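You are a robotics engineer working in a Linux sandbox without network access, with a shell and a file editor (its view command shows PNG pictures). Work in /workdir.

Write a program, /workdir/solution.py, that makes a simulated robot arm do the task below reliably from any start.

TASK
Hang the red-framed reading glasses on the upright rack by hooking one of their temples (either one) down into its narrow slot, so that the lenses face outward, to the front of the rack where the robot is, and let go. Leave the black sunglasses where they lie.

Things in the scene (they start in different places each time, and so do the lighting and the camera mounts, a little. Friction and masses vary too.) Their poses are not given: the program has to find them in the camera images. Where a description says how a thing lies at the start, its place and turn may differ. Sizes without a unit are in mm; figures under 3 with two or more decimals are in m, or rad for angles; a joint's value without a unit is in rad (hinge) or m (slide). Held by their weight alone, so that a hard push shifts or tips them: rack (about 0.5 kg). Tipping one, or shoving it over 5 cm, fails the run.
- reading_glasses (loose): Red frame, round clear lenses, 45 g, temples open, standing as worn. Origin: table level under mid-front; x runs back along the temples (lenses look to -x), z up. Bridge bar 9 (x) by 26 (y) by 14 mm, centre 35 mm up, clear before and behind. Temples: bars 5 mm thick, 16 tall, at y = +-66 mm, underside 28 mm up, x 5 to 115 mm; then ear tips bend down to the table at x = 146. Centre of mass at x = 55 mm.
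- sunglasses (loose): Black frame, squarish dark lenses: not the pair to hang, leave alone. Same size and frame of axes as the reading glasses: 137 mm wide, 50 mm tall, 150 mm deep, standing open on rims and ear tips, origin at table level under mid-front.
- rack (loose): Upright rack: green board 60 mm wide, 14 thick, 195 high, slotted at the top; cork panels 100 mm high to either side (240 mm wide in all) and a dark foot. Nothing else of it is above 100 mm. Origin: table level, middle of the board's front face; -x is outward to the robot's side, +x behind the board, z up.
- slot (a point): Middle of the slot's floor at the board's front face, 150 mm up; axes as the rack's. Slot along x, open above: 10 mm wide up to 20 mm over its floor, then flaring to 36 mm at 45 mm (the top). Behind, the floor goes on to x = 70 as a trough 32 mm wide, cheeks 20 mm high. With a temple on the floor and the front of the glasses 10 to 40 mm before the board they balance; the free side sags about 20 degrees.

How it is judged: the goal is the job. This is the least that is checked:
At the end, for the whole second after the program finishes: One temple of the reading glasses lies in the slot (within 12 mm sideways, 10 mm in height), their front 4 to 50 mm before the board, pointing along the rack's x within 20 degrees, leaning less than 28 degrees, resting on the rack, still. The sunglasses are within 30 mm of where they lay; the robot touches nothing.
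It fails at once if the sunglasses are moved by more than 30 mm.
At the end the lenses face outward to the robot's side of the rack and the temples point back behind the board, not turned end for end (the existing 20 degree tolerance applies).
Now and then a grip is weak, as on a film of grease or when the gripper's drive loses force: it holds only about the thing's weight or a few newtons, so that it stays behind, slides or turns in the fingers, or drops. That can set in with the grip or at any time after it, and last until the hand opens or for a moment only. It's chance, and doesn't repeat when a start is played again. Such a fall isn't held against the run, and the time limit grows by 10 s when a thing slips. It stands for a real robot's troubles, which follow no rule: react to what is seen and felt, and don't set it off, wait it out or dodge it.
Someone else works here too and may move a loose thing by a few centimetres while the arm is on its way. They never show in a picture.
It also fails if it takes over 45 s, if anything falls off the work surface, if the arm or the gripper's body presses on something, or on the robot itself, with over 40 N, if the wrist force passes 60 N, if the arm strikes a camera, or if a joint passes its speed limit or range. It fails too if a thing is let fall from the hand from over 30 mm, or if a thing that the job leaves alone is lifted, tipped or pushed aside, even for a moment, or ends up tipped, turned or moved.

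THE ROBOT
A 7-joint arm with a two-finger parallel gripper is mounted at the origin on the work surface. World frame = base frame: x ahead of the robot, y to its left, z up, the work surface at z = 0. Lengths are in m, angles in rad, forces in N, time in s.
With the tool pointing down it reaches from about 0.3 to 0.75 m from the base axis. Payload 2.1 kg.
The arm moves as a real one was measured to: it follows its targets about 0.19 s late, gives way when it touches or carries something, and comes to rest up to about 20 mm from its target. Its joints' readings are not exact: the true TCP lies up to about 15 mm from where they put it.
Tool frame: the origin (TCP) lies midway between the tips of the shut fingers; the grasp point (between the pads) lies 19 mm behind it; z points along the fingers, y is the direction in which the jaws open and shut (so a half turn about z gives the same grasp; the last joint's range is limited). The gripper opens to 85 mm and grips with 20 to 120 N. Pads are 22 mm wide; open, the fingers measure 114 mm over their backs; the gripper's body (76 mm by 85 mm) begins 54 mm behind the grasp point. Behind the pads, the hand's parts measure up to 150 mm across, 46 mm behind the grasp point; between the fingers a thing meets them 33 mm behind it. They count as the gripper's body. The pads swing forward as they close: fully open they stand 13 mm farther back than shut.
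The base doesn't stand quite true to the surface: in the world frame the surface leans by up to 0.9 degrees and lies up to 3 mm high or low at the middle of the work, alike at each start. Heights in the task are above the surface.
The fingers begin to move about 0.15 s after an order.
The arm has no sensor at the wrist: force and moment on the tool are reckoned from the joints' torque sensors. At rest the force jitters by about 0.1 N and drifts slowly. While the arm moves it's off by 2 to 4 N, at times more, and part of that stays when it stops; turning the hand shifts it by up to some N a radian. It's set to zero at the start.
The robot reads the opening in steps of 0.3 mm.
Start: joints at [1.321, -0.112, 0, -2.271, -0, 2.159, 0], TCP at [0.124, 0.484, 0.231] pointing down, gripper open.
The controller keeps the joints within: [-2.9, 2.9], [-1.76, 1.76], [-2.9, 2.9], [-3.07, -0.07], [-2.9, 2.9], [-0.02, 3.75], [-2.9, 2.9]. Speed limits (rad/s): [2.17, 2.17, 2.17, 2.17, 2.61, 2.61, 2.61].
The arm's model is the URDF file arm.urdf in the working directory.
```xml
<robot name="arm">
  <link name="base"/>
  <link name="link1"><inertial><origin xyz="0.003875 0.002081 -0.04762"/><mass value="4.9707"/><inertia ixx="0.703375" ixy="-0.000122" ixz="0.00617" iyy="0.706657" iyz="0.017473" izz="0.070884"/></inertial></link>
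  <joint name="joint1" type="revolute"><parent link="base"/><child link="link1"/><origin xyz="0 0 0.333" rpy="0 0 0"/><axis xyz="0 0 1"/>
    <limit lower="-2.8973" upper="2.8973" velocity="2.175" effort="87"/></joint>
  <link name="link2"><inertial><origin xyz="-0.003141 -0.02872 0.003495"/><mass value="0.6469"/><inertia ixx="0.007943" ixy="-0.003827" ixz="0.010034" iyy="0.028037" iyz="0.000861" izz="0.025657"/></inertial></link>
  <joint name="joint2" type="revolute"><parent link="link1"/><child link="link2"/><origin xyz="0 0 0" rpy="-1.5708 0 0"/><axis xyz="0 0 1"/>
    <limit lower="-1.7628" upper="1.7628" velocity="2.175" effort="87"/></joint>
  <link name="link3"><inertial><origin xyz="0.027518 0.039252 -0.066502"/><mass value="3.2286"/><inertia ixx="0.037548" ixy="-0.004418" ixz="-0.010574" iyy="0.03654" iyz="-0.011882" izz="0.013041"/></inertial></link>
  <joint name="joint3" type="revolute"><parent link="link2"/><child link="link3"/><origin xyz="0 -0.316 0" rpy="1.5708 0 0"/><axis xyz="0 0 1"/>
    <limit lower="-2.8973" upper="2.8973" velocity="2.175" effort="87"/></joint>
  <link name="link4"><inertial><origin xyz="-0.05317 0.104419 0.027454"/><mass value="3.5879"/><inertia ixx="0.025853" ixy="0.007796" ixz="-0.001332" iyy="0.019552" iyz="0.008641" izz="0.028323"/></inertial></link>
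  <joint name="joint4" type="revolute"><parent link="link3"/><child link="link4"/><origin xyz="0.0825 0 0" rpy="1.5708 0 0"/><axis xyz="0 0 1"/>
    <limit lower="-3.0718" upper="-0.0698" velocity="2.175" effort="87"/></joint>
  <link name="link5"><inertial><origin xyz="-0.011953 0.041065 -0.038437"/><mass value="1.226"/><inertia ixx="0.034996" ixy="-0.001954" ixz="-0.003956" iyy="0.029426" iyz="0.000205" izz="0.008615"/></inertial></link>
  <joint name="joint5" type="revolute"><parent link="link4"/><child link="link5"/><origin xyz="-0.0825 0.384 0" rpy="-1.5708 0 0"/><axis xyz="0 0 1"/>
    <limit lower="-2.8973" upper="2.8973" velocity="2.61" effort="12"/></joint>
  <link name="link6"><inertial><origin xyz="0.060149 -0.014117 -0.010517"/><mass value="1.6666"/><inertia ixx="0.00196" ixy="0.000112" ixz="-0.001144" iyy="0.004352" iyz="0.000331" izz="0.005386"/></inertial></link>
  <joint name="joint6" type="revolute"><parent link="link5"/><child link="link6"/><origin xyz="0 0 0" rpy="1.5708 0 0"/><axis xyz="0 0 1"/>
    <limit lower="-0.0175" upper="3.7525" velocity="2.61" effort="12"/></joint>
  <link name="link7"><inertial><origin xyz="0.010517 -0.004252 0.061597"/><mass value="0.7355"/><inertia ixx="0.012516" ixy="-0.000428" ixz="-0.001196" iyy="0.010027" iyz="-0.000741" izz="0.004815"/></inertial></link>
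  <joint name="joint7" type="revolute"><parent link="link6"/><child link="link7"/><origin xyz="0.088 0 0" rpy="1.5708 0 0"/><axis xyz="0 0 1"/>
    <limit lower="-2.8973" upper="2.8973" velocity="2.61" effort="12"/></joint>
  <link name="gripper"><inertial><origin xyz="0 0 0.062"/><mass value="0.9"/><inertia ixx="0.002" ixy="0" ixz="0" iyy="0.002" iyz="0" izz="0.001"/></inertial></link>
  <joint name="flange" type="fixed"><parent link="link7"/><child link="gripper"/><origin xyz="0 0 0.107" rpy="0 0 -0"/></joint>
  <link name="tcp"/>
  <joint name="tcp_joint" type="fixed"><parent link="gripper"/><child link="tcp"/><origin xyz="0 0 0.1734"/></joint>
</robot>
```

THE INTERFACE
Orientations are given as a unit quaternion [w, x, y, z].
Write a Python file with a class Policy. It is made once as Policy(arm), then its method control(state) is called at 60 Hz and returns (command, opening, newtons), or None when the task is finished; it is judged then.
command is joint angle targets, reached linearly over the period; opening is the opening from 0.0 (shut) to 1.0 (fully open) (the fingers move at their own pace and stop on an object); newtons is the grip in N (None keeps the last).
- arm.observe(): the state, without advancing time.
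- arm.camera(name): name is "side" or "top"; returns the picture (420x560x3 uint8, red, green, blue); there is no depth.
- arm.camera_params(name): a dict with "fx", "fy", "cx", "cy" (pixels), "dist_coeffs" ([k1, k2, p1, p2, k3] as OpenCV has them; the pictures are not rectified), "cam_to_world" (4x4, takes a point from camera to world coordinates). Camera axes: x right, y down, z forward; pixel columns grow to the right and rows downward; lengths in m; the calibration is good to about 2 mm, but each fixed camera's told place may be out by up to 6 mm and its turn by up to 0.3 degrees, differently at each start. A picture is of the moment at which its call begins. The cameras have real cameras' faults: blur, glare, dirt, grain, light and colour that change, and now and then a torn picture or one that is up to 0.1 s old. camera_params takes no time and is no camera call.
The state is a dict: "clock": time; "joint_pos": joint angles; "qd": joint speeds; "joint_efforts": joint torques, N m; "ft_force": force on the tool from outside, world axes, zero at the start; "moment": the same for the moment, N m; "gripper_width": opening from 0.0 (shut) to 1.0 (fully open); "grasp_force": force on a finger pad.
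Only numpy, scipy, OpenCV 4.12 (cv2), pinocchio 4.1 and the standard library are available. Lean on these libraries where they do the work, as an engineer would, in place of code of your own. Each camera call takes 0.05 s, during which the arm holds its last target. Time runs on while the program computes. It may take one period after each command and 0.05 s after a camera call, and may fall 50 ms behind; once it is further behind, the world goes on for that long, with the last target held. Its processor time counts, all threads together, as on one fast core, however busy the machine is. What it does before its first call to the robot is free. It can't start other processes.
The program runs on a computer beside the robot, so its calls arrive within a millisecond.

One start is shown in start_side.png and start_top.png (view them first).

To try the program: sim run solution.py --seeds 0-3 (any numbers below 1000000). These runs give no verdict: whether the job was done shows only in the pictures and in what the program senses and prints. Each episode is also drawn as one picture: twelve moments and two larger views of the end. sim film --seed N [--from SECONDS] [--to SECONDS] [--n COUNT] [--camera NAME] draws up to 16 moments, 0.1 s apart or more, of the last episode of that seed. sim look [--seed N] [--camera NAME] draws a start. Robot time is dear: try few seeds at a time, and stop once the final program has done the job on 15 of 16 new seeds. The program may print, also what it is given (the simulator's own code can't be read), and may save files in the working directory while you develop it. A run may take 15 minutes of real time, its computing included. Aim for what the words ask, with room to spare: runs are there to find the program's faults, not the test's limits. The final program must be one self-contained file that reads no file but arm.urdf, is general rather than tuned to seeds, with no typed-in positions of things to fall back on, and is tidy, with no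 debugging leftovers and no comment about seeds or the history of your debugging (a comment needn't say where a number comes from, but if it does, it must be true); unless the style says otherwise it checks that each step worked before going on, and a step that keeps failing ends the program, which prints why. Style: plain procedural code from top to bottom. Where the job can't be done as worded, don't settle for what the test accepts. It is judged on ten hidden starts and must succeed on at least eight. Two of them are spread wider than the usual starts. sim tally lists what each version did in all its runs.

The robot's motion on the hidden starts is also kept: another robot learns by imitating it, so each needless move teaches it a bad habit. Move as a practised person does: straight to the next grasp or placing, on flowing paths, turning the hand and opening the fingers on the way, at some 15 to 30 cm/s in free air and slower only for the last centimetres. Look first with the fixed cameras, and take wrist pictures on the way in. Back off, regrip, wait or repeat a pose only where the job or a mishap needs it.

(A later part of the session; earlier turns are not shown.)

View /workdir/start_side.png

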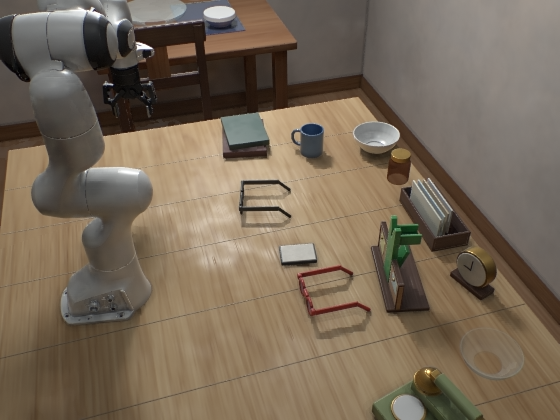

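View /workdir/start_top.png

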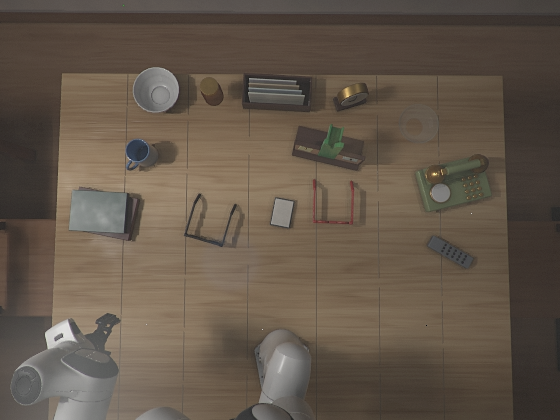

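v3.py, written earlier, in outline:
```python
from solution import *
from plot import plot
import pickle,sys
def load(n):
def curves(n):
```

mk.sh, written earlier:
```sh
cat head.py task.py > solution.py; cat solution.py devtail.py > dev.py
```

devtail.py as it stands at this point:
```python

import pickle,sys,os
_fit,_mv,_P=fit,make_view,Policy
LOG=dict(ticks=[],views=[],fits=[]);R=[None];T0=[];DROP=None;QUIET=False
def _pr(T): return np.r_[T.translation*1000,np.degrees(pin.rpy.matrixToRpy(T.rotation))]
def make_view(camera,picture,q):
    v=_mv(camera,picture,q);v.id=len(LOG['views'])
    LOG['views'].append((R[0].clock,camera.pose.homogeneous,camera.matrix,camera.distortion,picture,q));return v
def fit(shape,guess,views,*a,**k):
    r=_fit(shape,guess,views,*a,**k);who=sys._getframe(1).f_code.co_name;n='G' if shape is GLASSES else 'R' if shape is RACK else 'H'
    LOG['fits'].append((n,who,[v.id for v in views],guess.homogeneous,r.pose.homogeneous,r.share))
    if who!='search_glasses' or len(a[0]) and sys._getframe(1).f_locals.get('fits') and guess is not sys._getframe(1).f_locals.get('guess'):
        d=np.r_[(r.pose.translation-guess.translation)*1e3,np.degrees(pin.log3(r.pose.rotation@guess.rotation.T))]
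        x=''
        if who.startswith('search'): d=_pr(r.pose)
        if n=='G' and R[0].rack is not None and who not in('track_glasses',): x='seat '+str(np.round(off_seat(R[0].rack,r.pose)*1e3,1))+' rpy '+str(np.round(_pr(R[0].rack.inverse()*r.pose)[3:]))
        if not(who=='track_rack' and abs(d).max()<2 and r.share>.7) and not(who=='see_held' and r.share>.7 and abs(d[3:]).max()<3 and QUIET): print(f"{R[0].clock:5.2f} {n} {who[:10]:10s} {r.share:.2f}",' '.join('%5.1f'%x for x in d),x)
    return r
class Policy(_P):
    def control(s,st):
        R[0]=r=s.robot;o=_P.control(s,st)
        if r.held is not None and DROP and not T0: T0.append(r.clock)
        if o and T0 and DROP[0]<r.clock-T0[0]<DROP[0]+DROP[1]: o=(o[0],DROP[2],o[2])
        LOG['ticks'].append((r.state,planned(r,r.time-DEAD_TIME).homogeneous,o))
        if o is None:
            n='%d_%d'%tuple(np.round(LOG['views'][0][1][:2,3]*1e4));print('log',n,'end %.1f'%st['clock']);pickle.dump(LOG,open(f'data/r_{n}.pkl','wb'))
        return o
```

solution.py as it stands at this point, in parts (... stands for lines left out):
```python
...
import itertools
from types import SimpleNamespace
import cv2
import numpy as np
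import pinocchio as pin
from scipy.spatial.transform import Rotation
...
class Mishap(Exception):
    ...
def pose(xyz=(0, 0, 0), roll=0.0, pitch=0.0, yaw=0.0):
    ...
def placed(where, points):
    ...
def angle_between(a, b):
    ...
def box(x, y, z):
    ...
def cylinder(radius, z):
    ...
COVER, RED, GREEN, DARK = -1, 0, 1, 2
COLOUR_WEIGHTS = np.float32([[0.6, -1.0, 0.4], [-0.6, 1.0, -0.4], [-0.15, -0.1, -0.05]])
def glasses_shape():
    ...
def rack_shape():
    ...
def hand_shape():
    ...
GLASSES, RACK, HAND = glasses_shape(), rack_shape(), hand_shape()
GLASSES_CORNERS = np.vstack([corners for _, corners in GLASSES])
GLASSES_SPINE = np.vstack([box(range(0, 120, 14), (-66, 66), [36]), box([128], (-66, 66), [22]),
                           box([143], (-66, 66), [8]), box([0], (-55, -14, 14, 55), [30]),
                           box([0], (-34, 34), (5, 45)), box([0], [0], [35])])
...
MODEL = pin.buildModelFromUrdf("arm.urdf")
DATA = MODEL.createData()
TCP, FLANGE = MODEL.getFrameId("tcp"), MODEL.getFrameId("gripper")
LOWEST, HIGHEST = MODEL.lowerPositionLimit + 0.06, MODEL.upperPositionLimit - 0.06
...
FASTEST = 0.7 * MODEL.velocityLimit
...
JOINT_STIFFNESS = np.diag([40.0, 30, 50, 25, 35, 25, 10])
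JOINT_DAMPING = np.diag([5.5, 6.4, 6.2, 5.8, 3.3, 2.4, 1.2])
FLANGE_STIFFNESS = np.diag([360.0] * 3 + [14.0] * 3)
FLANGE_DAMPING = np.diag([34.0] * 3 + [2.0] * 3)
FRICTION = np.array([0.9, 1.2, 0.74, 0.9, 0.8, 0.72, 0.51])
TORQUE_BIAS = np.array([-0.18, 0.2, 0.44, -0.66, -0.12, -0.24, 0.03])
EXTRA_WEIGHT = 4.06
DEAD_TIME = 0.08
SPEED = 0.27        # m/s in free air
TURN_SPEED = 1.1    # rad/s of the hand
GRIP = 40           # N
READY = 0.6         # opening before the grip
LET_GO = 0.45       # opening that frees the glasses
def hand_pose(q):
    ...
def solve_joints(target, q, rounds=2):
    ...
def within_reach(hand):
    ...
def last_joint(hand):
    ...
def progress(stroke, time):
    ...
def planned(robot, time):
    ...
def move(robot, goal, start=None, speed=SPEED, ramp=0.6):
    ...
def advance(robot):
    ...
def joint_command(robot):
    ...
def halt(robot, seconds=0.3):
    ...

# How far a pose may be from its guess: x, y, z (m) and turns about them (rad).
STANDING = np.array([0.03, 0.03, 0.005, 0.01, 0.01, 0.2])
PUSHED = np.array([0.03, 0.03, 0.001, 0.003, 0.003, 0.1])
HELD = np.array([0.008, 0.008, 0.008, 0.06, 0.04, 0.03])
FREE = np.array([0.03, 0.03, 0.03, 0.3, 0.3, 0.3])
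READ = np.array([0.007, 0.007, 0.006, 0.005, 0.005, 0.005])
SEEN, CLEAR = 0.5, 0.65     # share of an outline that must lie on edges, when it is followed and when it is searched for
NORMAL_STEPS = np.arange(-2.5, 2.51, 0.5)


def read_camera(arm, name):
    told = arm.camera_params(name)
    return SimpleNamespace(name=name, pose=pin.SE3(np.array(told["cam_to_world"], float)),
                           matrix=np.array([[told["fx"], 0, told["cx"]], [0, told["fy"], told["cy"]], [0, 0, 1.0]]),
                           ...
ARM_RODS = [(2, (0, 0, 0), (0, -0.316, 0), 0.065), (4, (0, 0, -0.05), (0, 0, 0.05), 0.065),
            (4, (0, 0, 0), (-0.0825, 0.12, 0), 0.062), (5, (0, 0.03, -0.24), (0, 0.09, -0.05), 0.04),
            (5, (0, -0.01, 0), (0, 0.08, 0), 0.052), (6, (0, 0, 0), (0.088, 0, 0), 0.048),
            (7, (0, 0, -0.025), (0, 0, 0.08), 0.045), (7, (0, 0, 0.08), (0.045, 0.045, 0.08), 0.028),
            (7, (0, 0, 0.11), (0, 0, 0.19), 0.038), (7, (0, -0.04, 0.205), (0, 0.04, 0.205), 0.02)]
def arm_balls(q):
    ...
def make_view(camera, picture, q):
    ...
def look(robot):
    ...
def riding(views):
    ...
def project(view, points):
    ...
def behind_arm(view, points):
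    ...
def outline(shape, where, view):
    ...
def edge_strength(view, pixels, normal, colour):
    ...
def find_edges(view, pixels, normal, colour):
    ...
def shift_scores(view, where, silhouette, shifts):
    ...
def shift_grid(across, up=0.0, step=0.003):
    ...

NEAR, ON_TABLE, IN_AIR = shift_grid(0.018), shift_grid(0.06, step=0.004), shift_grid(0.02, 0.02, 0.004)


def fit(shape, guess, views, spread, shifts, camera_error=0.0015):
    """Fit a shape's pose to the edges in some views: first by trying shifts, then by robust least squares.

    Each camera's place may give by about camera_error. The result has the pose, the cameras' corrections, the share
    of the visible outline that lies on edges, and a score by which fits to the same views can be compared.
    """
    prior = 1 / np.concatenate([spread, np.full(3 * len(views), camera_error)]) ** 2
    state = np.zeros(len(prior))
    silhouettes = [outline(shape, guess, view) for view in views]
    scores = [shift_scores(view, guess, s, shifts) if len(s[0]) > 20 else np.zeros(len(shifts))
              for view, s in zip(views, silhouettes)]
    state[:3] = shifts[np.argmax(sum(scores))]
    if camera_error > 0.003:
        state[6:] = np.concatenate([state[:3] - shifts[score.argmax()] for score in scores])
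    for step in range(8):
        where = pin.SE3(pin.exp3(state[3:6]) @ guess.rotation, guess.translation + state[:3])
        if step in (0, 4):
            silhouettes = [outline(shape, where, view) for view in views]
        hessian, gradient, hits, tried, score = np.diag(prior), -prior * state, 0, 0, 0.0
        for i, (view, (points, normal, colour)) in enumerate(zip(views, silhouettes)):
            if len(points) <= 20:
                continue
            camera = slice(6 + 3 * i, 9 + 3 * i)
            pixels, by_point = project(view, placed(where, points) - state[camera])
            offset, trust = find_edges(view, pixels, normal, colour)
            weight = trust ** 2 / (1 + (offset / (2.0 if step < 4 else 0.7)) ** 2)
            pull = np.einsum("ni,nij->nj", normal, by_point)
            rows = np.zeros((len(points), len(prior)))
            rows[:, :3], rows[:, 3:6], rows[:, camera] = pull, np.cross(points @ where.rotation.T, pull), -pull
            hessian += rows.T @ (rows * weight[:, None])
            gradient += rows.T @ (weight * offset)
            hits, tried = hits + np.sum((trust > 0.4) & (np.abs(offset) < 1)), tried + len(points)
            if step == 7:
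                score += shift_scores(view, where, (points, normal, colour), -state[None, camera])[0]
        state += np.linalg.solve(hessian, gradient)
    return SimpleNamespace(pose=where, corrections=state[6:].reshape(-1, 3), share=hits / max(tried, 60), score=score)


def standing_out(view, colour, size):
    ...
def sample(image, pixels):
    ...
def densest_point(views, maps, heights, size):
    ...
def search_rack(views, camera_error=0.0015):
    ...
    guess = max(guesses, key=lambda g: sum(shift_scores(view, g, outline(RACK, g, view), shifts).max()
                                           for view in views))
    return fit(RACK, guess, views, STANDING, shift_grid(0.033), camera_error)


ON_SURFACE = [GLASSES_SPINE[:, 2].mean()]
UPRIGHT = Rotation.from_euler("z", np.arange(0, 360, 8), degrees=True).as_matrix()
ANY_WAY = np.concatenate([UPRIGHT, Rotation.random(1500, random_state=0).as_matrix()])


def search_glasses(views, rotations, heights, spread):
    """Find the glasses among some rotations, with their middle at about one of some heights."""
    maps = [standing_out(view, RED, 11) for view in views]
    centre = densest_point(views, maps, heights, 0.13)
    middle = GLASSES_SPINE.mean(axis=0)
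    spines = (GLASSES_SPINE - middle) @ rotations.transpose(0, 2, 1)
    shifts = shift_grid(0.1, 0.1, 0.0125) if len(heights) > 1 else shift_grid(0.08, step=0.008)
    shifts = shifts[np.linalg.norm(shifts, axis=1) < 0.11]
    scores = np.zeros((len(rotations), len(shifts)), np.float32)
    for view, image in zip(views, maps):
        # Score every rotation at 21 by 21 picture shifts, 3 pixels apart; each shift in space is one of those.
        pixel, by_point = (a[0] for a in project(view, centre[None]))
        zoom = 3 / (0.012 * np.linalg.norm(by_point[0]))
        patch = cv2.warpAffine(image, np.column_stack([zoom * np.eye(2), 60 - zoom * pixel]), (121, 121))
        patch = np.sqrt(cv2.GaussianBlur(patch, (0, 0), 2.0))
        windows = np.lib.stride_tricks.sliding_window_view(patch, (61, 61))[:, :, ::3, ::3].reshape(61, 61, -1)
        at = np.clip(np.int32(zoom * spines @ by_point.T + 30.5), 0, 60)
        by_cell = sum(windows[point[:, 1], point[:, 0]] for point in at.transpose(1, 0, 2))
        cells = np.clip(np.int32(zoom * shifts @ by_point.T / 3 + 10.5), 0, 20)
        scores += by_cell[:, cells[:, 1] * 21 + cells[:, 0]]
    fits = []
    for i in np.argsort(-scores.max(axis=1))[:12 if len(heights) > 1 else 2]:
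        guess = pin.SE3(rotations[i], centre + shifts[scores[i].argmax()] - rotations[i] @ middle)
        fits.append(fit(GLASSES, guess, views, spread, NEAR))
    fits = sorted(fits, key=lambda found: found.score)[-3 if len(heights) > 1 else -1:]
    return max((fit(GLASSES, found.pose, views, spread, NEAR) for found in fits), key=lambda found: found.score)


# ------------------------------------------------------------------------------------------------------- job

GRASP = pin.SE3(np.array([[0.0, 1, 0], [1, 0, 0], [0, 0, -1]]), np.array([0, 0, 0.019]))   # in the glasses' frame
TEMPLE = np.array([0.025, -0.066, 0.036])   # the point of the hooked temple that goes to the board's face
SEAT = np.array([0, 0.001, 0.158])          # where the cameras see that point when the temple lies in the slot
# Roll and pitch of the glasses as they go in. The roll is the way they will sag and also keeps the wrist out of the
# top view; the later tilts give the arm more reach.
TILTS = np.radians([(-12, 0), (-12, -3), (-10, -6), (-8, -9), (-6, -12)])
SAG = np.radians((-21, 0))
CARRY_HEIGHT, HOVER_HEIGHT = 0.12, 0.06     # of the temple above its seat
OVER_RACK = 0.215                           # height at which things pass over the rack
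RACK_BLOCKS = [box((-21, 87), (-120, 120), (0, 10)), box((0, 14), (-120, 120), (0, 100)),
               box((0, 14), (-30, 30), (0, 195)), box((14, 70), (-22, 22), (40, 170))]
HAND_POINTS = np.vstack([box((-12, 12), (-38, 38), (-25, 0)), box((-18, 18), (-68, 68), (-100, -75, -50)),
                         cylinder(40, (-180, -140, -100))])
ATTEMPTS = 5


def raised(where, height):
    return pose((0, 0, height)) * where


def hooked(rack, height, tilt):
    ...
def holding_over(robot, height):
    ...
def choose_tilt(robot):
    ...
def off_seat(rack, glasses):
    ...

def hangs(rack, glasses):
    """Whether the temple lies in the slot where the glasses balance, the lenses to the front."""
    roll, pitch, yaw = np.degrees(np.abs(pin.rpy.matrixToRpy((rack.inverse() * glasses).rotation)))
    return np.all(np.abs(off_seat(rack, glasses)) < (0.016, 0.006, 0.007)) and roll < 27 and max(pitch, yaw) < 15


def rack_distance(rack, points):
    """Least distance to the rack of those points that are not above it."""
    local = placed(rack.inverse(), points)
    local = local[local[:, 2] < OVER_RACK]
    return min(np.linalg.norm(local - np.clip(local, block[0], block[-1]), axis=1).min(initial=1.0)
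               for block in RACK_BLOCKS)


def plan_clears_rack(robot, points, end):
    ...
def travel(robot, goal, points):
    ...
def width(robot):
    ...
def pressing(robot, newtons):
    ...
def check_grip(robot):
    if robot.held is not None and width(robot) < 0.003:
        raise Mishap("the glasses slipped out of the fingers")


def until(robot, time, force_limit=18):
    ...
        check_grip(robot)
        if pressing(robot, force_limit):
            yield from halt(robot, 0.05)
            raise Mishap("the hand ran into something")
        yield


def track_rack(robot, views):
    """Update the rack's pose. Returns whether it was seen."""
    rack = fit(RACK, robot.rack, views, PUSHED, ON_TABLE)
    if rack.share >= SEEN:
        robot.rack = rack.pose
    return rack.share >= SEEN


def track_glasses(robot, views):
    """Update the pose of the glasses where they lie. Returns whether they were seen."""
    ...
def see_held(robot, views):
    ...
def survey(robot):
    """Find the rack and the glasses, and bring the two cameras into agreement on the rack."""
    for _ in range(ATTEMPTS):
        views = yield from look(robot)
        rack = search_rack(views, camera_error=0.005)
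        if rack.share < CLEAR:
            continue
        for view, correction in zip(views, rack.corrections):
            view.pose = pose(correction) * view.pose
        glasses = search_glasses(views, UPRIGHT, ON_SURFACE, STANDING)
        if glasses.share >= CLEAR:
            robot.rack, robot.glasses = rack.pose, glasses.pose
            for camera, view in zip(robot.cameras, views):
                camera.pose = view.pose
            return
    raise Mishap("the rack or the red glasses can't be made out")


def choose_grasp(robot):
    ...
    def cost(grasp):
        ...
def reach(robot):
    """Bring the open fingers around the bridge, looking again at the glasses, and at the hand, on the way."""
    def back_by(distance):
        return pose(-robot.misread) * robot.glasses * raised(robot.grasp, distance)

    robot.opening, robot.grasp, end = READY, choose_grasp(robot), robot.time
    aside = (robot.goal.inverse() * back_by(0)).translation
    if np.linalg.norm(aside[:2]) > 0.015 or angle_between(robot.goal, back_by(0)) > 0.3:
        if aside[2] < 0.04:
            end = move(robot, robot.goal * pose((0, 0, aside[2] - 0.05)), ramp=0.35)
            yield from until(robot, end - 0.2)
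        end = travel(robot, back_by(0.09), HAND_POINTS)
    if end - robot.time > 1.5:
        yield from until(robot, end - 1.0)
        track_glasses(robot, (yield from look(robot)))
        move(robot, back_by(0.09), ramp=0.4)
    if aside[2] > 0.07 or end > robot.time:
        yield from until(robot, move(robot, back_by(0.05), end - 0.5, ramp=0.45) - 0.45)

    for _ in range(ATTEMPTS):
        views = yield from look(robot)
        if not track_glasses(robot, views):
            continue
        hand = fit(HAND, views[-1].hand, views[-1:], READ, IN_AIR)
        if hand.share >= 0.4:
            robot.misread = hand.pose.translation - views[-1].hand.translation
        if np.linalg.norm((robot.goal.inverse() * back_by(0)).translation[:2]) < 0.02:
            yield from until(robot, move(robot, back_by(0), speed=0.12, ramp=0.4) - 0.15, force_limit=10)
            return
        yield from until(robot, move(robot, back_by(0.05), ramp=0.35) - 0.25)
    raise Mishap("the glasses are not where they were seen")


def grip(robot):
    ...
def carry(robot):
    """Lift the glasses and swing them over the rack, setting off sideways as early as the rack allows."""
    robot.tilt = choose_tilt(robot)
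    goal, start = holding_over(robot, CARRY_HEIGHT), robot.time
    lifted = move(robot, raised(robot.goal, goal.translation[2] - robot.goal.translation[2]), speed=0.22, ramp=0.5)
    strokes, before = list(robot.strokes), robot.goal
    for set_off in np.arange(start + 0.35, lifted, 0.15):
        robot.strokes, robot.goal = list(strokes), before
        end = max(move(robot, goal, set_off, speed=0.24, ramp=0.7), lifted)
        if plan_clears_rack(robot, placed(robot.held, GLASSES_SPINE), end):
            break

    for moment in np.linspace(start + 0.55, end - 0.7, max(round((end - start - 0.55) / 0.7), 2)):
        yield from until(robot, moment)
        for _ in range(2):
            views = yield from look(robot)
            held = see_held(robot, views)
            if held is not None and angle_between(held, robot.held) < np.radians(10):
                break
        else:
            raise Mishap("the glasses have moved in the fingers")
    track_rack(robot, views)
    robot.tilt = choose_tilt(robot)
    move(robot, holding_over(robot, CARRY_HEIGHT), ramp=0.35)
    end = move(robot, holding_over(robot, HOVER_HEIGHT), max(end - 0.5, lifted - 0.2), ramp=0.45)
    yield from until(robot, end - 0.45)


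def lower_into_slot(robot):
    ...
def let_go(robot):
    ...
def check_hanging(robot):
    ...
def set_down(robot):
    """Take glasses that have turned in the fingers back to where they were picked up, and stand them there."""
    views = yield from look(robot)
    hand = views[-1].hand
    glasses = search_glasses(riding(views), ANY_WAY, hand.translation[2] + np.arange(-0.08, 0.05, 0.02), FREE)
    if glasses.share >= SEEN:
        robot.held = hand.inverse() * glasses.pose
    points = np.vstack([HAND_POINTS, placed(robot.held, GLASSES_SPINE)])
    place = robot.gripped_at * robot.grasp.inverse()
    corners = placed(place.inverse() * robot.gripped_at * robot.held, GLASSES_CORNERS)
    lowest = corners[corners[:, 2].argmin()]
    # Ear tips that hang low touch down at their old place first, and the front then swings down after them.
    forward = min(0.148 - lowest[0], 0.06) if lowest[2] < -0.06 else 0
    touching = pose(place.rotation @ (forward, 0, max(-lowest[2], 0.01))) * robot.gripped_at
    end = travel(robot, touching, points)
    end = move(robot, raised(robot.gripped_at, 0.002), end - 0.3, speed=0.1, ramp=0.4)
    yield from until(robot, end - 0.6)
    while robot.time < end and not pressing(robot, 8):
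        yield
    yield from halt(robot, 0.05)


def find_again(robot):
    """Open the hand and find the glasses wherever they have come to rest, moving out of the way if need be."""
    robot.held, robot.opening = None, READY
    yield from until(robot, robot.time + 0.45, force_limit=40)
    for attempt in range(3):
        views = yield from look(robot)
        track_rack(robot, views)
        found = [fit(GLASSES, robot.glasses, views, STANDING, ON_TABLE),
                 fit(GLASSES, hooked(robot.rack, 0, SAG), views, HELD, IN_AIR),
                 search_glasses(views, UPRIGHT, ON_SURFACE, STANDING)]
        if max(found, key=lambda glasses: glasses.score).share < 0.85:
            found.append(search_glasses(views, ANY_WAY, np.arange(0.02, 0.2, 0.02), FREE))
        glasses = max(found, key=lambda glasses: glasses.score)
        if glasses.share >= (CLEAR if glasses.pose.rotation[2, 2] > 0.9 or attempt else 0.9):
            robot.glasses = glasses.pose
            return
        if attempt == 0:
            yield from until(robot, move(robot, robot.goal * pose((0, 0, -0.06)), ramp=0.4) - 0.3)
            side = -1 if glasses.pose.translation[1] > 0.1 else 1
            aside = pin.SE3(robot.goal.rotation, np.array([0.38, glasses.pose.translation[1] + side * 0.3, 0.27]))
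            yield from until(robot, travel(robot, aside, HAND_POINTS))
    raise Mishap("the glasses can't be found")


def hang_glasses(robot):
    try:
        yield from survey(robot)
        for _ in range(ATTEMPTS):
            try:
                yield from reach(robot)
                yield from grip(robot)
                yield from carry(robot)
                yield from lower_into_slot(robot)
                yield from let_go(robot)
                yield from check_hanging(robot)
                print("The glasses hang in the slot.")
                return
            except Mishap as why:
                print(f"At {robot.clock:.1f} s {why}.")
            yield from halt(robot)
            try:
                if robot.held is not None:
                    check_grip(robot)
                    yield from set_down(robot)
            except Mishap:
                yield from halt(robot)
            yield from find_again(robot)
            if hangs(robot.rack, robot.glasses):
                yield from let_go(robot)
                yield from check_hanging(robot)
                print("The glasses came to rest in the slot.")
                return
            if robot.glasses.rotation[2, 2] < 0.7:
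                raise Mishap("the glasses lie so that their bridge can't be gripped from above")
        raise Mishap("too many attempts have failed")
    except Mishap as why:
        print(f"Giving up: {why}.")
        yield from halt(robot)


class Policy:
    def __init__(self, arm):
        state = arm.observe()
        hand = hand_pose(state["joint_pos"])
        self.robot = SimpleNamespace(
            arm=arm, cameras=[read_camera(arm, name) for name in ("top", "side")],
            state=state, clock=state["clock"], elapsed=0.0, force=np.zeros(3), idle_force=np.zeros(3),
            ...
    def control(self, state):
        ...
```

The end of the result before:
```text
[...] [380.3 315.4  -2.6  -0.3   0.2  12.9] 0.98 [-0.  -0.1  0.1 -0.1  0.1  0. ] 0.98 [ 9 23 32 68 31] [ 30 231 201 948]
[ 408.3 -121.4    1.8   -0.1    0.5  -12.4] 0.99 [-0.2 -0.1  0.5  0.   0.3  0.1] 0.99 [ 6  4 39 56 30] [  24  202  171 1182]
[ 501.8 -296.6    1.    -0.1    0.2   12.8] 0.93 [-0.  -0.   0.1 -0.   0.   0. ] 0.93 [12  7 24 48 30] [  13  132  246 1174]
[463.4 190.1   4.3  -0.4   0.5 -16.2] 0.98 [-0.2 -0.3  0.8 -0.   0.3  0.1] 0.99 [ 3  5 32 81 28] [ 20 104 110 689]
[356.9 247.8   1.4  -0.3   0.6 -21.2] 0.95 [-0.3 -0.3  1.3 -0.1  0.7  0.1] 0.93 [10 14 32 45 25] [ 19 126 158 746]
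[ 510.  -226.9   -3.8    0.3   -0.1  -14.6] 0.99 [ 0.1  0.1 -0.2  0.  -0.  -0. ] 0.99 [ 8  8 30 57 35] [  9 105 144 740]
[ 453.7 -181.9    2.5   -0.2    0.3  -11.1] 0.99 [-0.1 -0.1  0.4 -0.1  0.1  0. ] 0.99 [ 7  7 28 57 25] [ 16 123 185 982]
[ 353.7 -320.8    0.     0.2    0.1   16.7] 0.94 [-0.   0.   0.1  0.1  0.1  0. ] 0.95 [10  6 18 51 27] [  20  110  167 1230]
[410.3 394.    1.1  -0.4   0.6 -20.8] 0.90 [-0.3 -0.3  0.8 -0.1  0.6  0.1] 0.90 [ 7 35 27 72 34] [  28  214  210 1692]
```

```bash
cd /workdir; python3 - <<'E'
def rep(s,a,b):
    assert a in s,a
    return s.replace(a,b)
s=open('head.py').read()
s=rep(s,"SEEN, CLEAR = 0.5, 0.65     # share of an outline that must lie on edges, when it is followed and when it is searched for\n","")
s=rep(s,'''    Each camera's place may give by about camera_error. The result has the pose, the cameras' corrections, the share
    of the visible outline that lies on edges, and a score by which fits to the same views can be compared.
''','''    Each camera's place may give by about camera_error. The result has the pose, the cameras' corrections, the share
    of the visible outline that lies on edges, whether that is enough for a shape that was expected about there,
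    and a score by which fits to the same views can be compared.
''')
s=rep(s,"hessian, gradient, hits, tried, score = np.diag(prior), -prior * state, 0, 0, 0.0","hessian, gradient, hits, score = np.diag(prior), -prior * state, [], 0.0")
s=rep(s,"hits, tried = hits + np.sum((trust > 0.4) & (np.abs(offset) < 1)), tried + len(points)","hits.append((trust > 0.4) & (np.abs(offset) < 1))")
s=rep(s,"    return SimpleNamespace(pose=where, corrections=state[6:].reshape(-1, 3), share=hits / max(tried, 60), score=score)","""    share = sum(map(np.sum, hits)) / max(sum(map(len, hits)), 60)
    seen = share >= 0.5 or any(np.sum(hit) >= 0.72 * max(len(hit), 80) for hit in hits)
    return SimpleNamespace(pose=where, corrections=state[6:].reshape(-1, 3), share=share, seen=seen, score=score)""")
s=rep(s,'''ANY_WAY = np.concatenate([UPRIGHT, Rotation.random(1500, random_state=0).as_matrix()])
''','''RANDOM = np.random.default_rng(0)


def any_way_up():
    return np.concatenate([UPRIGHT, Rotation.random(1500, RANDOM).as_matrix()])
''')
open('head.py','w').write(s)
s=open('task.py').read()
s=s.replace("ANY_WAY","any_way_up()")
for n in("rack","glasses"): s=s.replace(f"{n}.share >= SEEN",f"{n}.seen")
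s=rep(s,"""    for _ in range(ATTEMPTS):
        views = yield from look(robot)
        rack = search_rack(views, camera_error=0.005)
        if rack.share < CLEAR:""","""    for enough in np.linspace(0.7, 0.45, ATTEMPTS):
        views = yield from look(robot)
        rack = search_rack(views, camera_error=0.005)
        if rack.share < enough:""")
s=rep(s,"if glasses.share >= CLEAR:","if glasses.share >= enough:")
s=rep(s,"""        track_glasses(robot, (yield from look(robot)))
""","""        views = yield from look(robot)
        track_glasses(robot, views)
        track_rack(robot, views)
""")
s=rep(s,"""            yield from until(robot, move(robot, back_by(0), speed=0.12, ramp=0.4) - 0.15, force_limit=10)
""","""            end = move(robot, back_by(0), speed=0.12, ramp=0.4)
            yield
            track_rack(robot, views)
            yield from until(robot, end - 0.15, force_limit=10)
""")
s=rep(s,"""    track_rack(robot, views)
    robot.tilt = choose_tilt(robot)
    move(robot, holding_over(robot, CARRY_HEIGHT), ramp=0.35)
""","""        track_rack(robot, views)
        if robot.time > set_off:
            robot.tilt = choose_tilt(robot)
            move(robot, holding_over(robot, CARRY_HEIGHT), ramp=0.35)
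""")
s=rep(s,"""    end = travel(robot, touching, points)
    end = move(robot, raised(robot.gripped_at, 0.002), end - 0.3, speed=0.1, ramp=0.4)
""","""    headroom = np.clip(robot.goal.translation[2] - touching.translation[2], 0, 0.08)
    end = travel(robot, raised(touching, headroom), points)
    end = move(robot, touching, end - 0.4, ramp=0.4)
    end = move(robot, raised(robot.gripped_at, 0.002), end - 0.3, speed=0.1, ramp=0.3)
""")
s=rep(s,"""    hand = views[-1].hand
    glasses = search_glasses(riding(views), any_way_up(), hand.translation[2] + np.arange(-0.08, 0.05, 0.02), FREE)
    if glasses.seen:
""","""    hand, views = views[-1].hand, riding(views)
    found = [fit(GLASSES, hand * robot.held, views, FREE, IN_AIR),
             search_glasses(views, any_way_up(), hand.translation[2] + np.arange(-0.08, 0.05, 0.02), FREE)]
    glasses = max(found, key=lambda glasses: glasses.score)
    if glasses.seen:
""")
a=s.index("def find_again");b=s.index("class Policy")
s=s[:a]+'''def find_again(robot):
    """Open the hand and find the glasses wherever they have come to rest, moving out of the way if need be."""
    robot.held, robot.opening = None, READY
    yield from until(robot, robot.time + 0.45, force_limit=40)
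    for attempt, enough in enumerate((0.75, 0.7, 0.65, 0.55)):
        views = yield from look(robot)
        track_rack(robot, views)
        on_rack = fit(GLASSES, hooked(robot.rack, 0, SAG), views, FREE, IN_AIR)
        found = [fit(GLASSES, robot.glasses, views, STANDING, ON_TABLE), fit(GLASSES, on_rack.pose, views, FREE, NEAR),
                 search_glasses(views, UPRIGHT, ON_SURFACE, STANDING)]
        if max(found, key=lambda glasses: glasses.score).share < 0.85:
            found.append(search_glasses(views, any_way_up(), np.arange(0.02, 0.2, 0.02), FREE))
        glasses = max(found, key=lambda glasses: glasses.score)
        if glasses.share >= enough and (attempt > 0 or can_grip(glasses.pose)):
            robot.glasses = glasses.pose
            return
        if attempt == 0:
            near = glasses.pose.translation[1] if glasses.seen else robot.goal.translation[1]
            aside = np.array([0.38, near + (-0.3 if near > 0.1 else 0.3), 0.27])
            yield from until(robot, move(robot, robot.goal * pose((0, 0, -0.06)), ramp=0.4) - 0.3)
            yield from until(robot, travel(robot, pin.SE3(robot.goal.rotation, aside), HAND_POINTS))
    raise Mishap("the glasses can't be found")


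def recover(robot):
    """After a mishap: stop, free the hand and find the glasses."""
    yield from halt(robot)
    if robot.held is not None and width(robot) > EMPTY:
        try:
            yield from set_down(robot)
        except Mishap as why:
            print(f"While setting the glasses down {why}.")
            yield from halt(robot)
    yield from find_again(robot)
    if not can_grip(robot.glasses):
        raise Mishap("the glasses lie so that their bridge can't be gripped from above")


def hang_glasses(robot):
    try:
        yield from survey(robot)
        for _ in range(ATTEMPTS):
            try:
                if not hangs(robot.rack, robot.glasses):
                    yield from reach(robot)
                    yield from grip(robot)
                    yield from carry(robot)
                    yield from lower_into_slot(robot)
                yield from let_go(robot)
                yield from check_hanging(robot)
                print("The glasses hang in the slot.")
                return
            except Mishap as why:
                print(f"At {robot.clock:.1f} s {why}.")
            yield from recover(robot)
        raise Mishap("too many attempts have failed")
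    except Mishap as why:
        print(f"Giving up: {why}.")
        yield from halt(robot)


'''+s[b:]
s=rep(s,"def rack_distance(",'''def can_grip(glasses):
    return glasses.rotation[2, 2] > np.cos(np.radians(45))


def rack_distance(''')
s=rep(s,"width(robot) < 0.003","width(robot) < EMPTY")
s=rep(s,"ATTEMPTS = 5","EMPTY = 0.003                               # fingers closer than this hold nothing\nATTEMPTS = 5")
open('task.py','w').write(s)
E
sh mk.sh; grep -n "SEEN\|CLEAR" solution.py; awk 'length>120' solution.py; sed -i 's/share=1,/share=1,seen=True,/' kin.py;  OMP_NUM_THREADS=1 python3 kin.py 2>&1 | sed -n '1,4p'
sed "s/DROP=None;QUIET=False/DROP=None;QUIET=True/" dev.py > drop.py; cat >> drop.py <<'E'
_sh=see_held;N=[0]
def see_held(robot,views):
    N[0]+=1
    return None if N[0] in (6,7,8) else _sh(robot,views)
E
sim run drop.py --seeds 25 | cut -c1-220
```

```text
seed t v j speed err clr handclr lim g rack ok
[ 0.    7.1   0.24  1.    0.27  0.   15.25 37.2   0.    0.3  -0.45 -1.    0.52 -0.25 -0.45  1.  ]
[119.5    8.53   0.41   4.     0.33   0.01  42.51 225.94   0.23   0.39   0.04   0.01   0.67   0.01  -0.03   1.  ]
[239.    11.52   0.66   7.     0.33  31.19  56.54 565.95   0.74   0.55   0.44   1.     0.75   0.25   0.45   1.  ]
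seed 25: ran (21.55 s, 0.92 s of it while the program computed)
  peaks (forces smoothed over 0.04 s; joint_speed as a share of its limit): {'wrist_N': 2.73, 'joint_speed': 0.48}
  printed:
     0.07 R search_rac 0.92 630.9 155.4   1.4  -0.5  -0.3  -4.2 
     0.07 G <genexpr>  0.98  -0.1  -0.4   0.7  -0.1   0.2   0.0 
     1.28 G track_glas 0.98   0.2   0.2  -0.0  -0.0   0.0  -0.0 
     2.23 G track_glas 0.97   0.2  -0.0  -0.1  -0.0   0.0  -0.1 
     2.23 H reach      0.68  -8.0   1.4   0.2   0.0   0.2  -0.0 
    At 6.4 s the glasses or the rack are not seen where they should be.
     6.82 G set_down   0.76  -0.2  -1.3   0.2  -0.8  -0.1  -0.1 seat [-0.7  0.7  7.9] rpy [-13.   0.  -0.]
     6.82 G <genexpr>  0.25   0.3  -1.1   2.1   1.9  -0.2  -1.1 seat [-36.5   5.9  43.6] rpy [151.  77.  54.]
     6.82 G <genexpr>  0.26   0.5   1.3   0.5  -2.2  -0.4   0.4 seat [-22.4  26.7  -1.6] rpy [-172.   30.   93.]
     6.82 G <genexpr>  0.76  -0.1  -0.1   0.2   0.1   0.1   0.0 seat [-0.7  0.7  7.8] rpy [-13.   0.  -0.]
    11.37 G find_again 0.22  22.5  13.5 -11.4   0.1  -1.0  -6.1 seat [ 15.   12.8 -11.2] rpy [-21.  -1.  -6.]
    11.37 G find_again 0.86  -1.8  -1.1  -0.2  -0.2   0.1  -1.5 seat [-186.5   13.7 -118.7] rpy [-0.  1. -4.]
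    11.37 G find_again 0.22   0.5   2.8  -1.7   0.3  -0.2  -0.7 seat [ 14.5  15.1 -13.1] rpy [-21.  -1.  -7.]
    11.37 G <genexpr>  0.86  -0.0  -0.4   0.5  -0.2   0.1  -0.0 seat [-186.6   13.9 -119. ] rpy [-0.  1. -4.]
    11.58 G track_glas 0.88  -0.4  -0.1   0.0  -0.0   0.0  -0.0 
    11.58 H reach      0.83  -7.8   1.2   0.3   0.0   0.2  -0.0 
    At 13.2 s the glasses slipped out of the fingers.
    14.05 G find_again 0.20  11.9   9.8  -4.7   0.8   4.2  -2.1 seat [13.6  9.4 -7. ] rpy [-21.   4.  -2.]
    14.05 G find_again 0.97  -0.4   0.1   0.5   0.0   0.1  -0.9 seat [-188.2   13.6 -118.1] rpy [-0.  1. -4.]
    14.05 G find_again 0.20  13.5  -4.2   0.4  -0.3  -0.8  -0.0 seat [26.6  6.4 -6.2] rpy [-21.   4.  -2.]
    14.05 G <genexpr>  0.98  -0.2  -0.5   0.7  -0.1   0.2   0.1 seat [-188.2   13.8 -118.7] rpy [ 0.  1. -4.]
    14.63 G track_glas 0.97   0.1   0.2   0.0  -0.0   0.0  -0.2 
    14.63 H reach      0.73  -8.1   1.1  -0.1   0.0   0.2  -0.0 
    20.18 G check_hang 0.85  -2.0  -0.1   0.2  -0.8   0.3  -0.7 seat [-2.3  0.3  0.8] rpy [-22.   0.  -1.]
    The glasses hang in the slot.
    log 4172_156 end 20.2
seed 25 drawn, picture: /workdir/pics/film_41_25.png
1 run
```

```bash
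cd /workdir; python3 - <<'E'
from v3 import *
T=load('4172_156')['ticks']
for st,p,o in T[::3]:
    if 10.0<st['clock']<13.5 and o: print('%.2f w%.1f f%.1f'%(st['clock'],st['gripper_width']*85,st['grasp_force']),o[1],np.round(hand_pose(st['joint_pos']).translation*1e3,1),np.round(st['ft_force'],1))
E
sim film --seed 25 --from 11.8 --to 13.4 --n 12
```

```text
10.05 w8.1 f39.8 0.0 [439.7 252.4  93.4] [-2.3  2.3  3. ]
10.10 w8.1 f39.8 0.0 [439.7 252.4  84.2] [-2.8 -0.3  2.3]
10.15 w8.1 f39.8 0.0 [439.8 252.5  74.4] [-2.8 -0.6  2.3]
10.20 w8.1 f39.8 0.0 [439.9 252.5  64.6] [-1.3  1.9  1.7]
10.25 w8.1 f39.8 0.0 [440.1 252.7  55.2] [-2.2  0.5  1.5]
10.30 w8.1 f39.8 0.0 [440.3 252.8  46.9] [-1.3  1.2  0.4]
10.35 w8.1 f39.8 0.0 [440.2 252.7  39.9] [-2.3  1.2  0.8]
10.40 w8.1 f39.8 0.0 [440.1 252.6  34.5] [-2.1 -0.9  0.2]
10.45 w8.1 f39.8 0.0 [439.8 252.5  30.6] [-2.   0.8 -0.1]
10.50 w8.1 f39.8 0.0 [439.5 252.3  28. ] [-2.6  0.3  0.3]
10.55 w8.1 f39.8 0.0 [439.3 252.2  26.3] [-2.4 -0.   0.3]
10.60 w8.1 f39.8 0.0 [439.2 252.1  25.2] [-2.4  0.4 -0.4]
10.65 w8.1 f39.8 0.0 [439.  252.1  24.5] [-2.6  0.5 -0.5]
10.70 w8.1 f39.8 0.0 [438.9 252.   24. ] [-2.7  0.9 -0.6]
10.75 w8.1 f39.8 0.0 [438.9 252.   23.9] [-2.6  0.7 -0.6]
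10.80 w8.1 f39.8 0.0 [438.9 252.   23.9] [-2.5  0.9 -0.1]
10.85 w8.1 f39.8 0.6 [438.9 252.   23.9] [-2.5  1.  -0.1]
10.90 w8.1 f39.8 0.6 [438.9 252.   23.9] [-2.5  0.9 -0.2]
10.95 w8.1 f39.8 0.6 [438.9 252.   23.9] [-2.4  1.  -0.2]
11.00 w8.1 f39.8 0.6 [438.9 252.   23.8] [-2.6  1.  -0.2]
11.05 w14.0 f0.0 0.6 [438.9 252.   23.9] [-2.6  1.   0.3]
11.10 w21.3 f0.0 0.6 [438.9 252.   23.9] [-2.6  1.   0.3]
11.15 w28.9 f0.0 0.6 [438.9 252.   23.9] [-2.7  1.1  0.3]
11.20 w36.3 f0.0 0.6 [438.9 252.   23.8] [-2.6  1.2  0.4]
11.25 w43.7 f0.0 0.6 [438.9 252.   23.9] [-2.5  1.1  0.4]
11.30 w50.3 f0.0 0.6 [438.9 252.   23.8] [-2.6  1.2  0.2]
11.58 w51.0 f0.0 0.6 [438.9 252.   23.8] [-2.5  1.1  0.4]
11.68 w51.0 f0.0 0.6 [438.9 252.   23.8] [-2.4  1.1  0.4]
11.73 w51.0 f0.0 0.6 [438.9 252.   23.8] [-2.3  1.   0.4]
11.78 w51.0 f0.0 0.6 [438.9 252.   23.9] [-2.5  1.   0.7]
11.83 w51.0 f0.0 0.6 [438.9 252.   23.8] [-2.5  1.1  0.4]
11.88 w51.0 f0.0 0.6 [438.9 252.   23.8] [-2.3  1.3  0.4]
11.93 w51.0 f0.0 0.6 [438.8 251.9  23.8] [-2.1  1.   0.1]
11.98 w51.0 f0.0 0.6 [438.8 251.8  23.6] [-2.8  0.4  0.2]
12.03 w51.0 f0.0 0.6 [438.7 251.7  23.4] [-3.2  0.3 -0.1]
12.08 w51.0 f0.0 0.6 [438.5 251.5  23. ] [-2.8  0.4 -0.7]
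12.13 w51.0 f0.0 0.6 [438.3 251.4  22.7] [-3.2  0.3 -0.6]
12.18 w51.0 f0.0 0.6 [438.1 251.3  22.3] [-2.4  1.  -0.9]
12.23 w51.0 f0.0 0.6 [438.  251.2  22.1] [-2.4  1.  -0.8]
12.28 w51.0 f0.0 0.0 [438.  251.2  22. ] [-2.6  0.8 -0.8]
12.33 w51.0 f0.0 0.0 [438.  251.2  22. ] [-2.7  0.7 -0.9]
12.38 w51.0 f0.0 0.0 [438.  251.2  22. ] [-2.6  0.7 -0.8]
12.43 w47.5 f0.0 0.0 [438.  251.2  22. ] [-2.6  0.7 -0.9]
12.48 w40.4 f0.0 0.0 [438.  251.2  22. ] [-2.5  0.6 -0.9]
12.53 w32.7 f0.0 0.0 [438.  251.2  22. ] [-2.6  0.7 -0.8]
12.58 w25.4 f0.0 0.0 [438.  251.2  22. ] [-2.5  0.6 -0.9]
12.63 w17.8 f0.0 0.0 [438.  251.2  22. ] [-2.5  0.6 -0.9]
12.68 w10.4 f0.0 0.0 [438.  251.2  22. ] [-2.5  0.7 -0.8]
12.73 w8.1 f40.4 0.0 [438.4 251.5  22.3] [-2.2  0.8  1.9]
12.78 w8.1 f40.2 0.0 [438.7 251.6  22.3] [-2.2  1.   1.5]
12.83 w8.1 f40.2 0.0 [438.7 251.6  22.3] [-2.2  0.3  1.2]
12.88 w8.1 f40.2 0.0 [438.8 251.6  22.5] [-2.6  0.6  1. ]
12.93 w8.1 f39.9 0.0 [439.  251.8  23.3] [-1.9  0.1 -0.2]
12.98 w8.9 f7.8 0.0 [439.3 251.9  25.2] [-1.5  1.3 -1.3]
13.03 w8.9 f2.8 0.0 [439.1 251.8  28.4] [-1.2  0.6 -2.2]
13.08 w8.9 f1.7 0.0 [438.7 251.6  33.1] [-2.2 -0.2 -1.5]
13.13 w8.9 f1.4 0.0 [438.5 251.4  39.5] [-3.2 -0.4 -1.5]
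13.18 w8.6 f0.0 0.0 [438.5 251.4  47.6] [-2.  -0.7 -0.2]
13.23 w1.8 f0.0 0.0 [438.6 251.4  57.3] [-0.8 -0.2  0.4]
13.28 w0.0 f0.0 0.0 [438.5 251.3  68. ] [-0.4  1.5  2.1]
13.33 w0.0 f0.0 0.0 [438.3 251.1  79.3] [-2.2  0.1  0.5]
13.38 w0.0 f0.0 0.0 [438.2 251.   90.4] [-1.7  0.9  1.9]
13.43 w0.0 f0.0 0.0 [438.4 251.  100.5] [-1.4  0.6  3.2]
13.48 w0.0 f0.0 0.0 [438.6 251.1 108.6] [-2.   1.8  3.4]
picture: /workdir/pics/part_1_25.png
```

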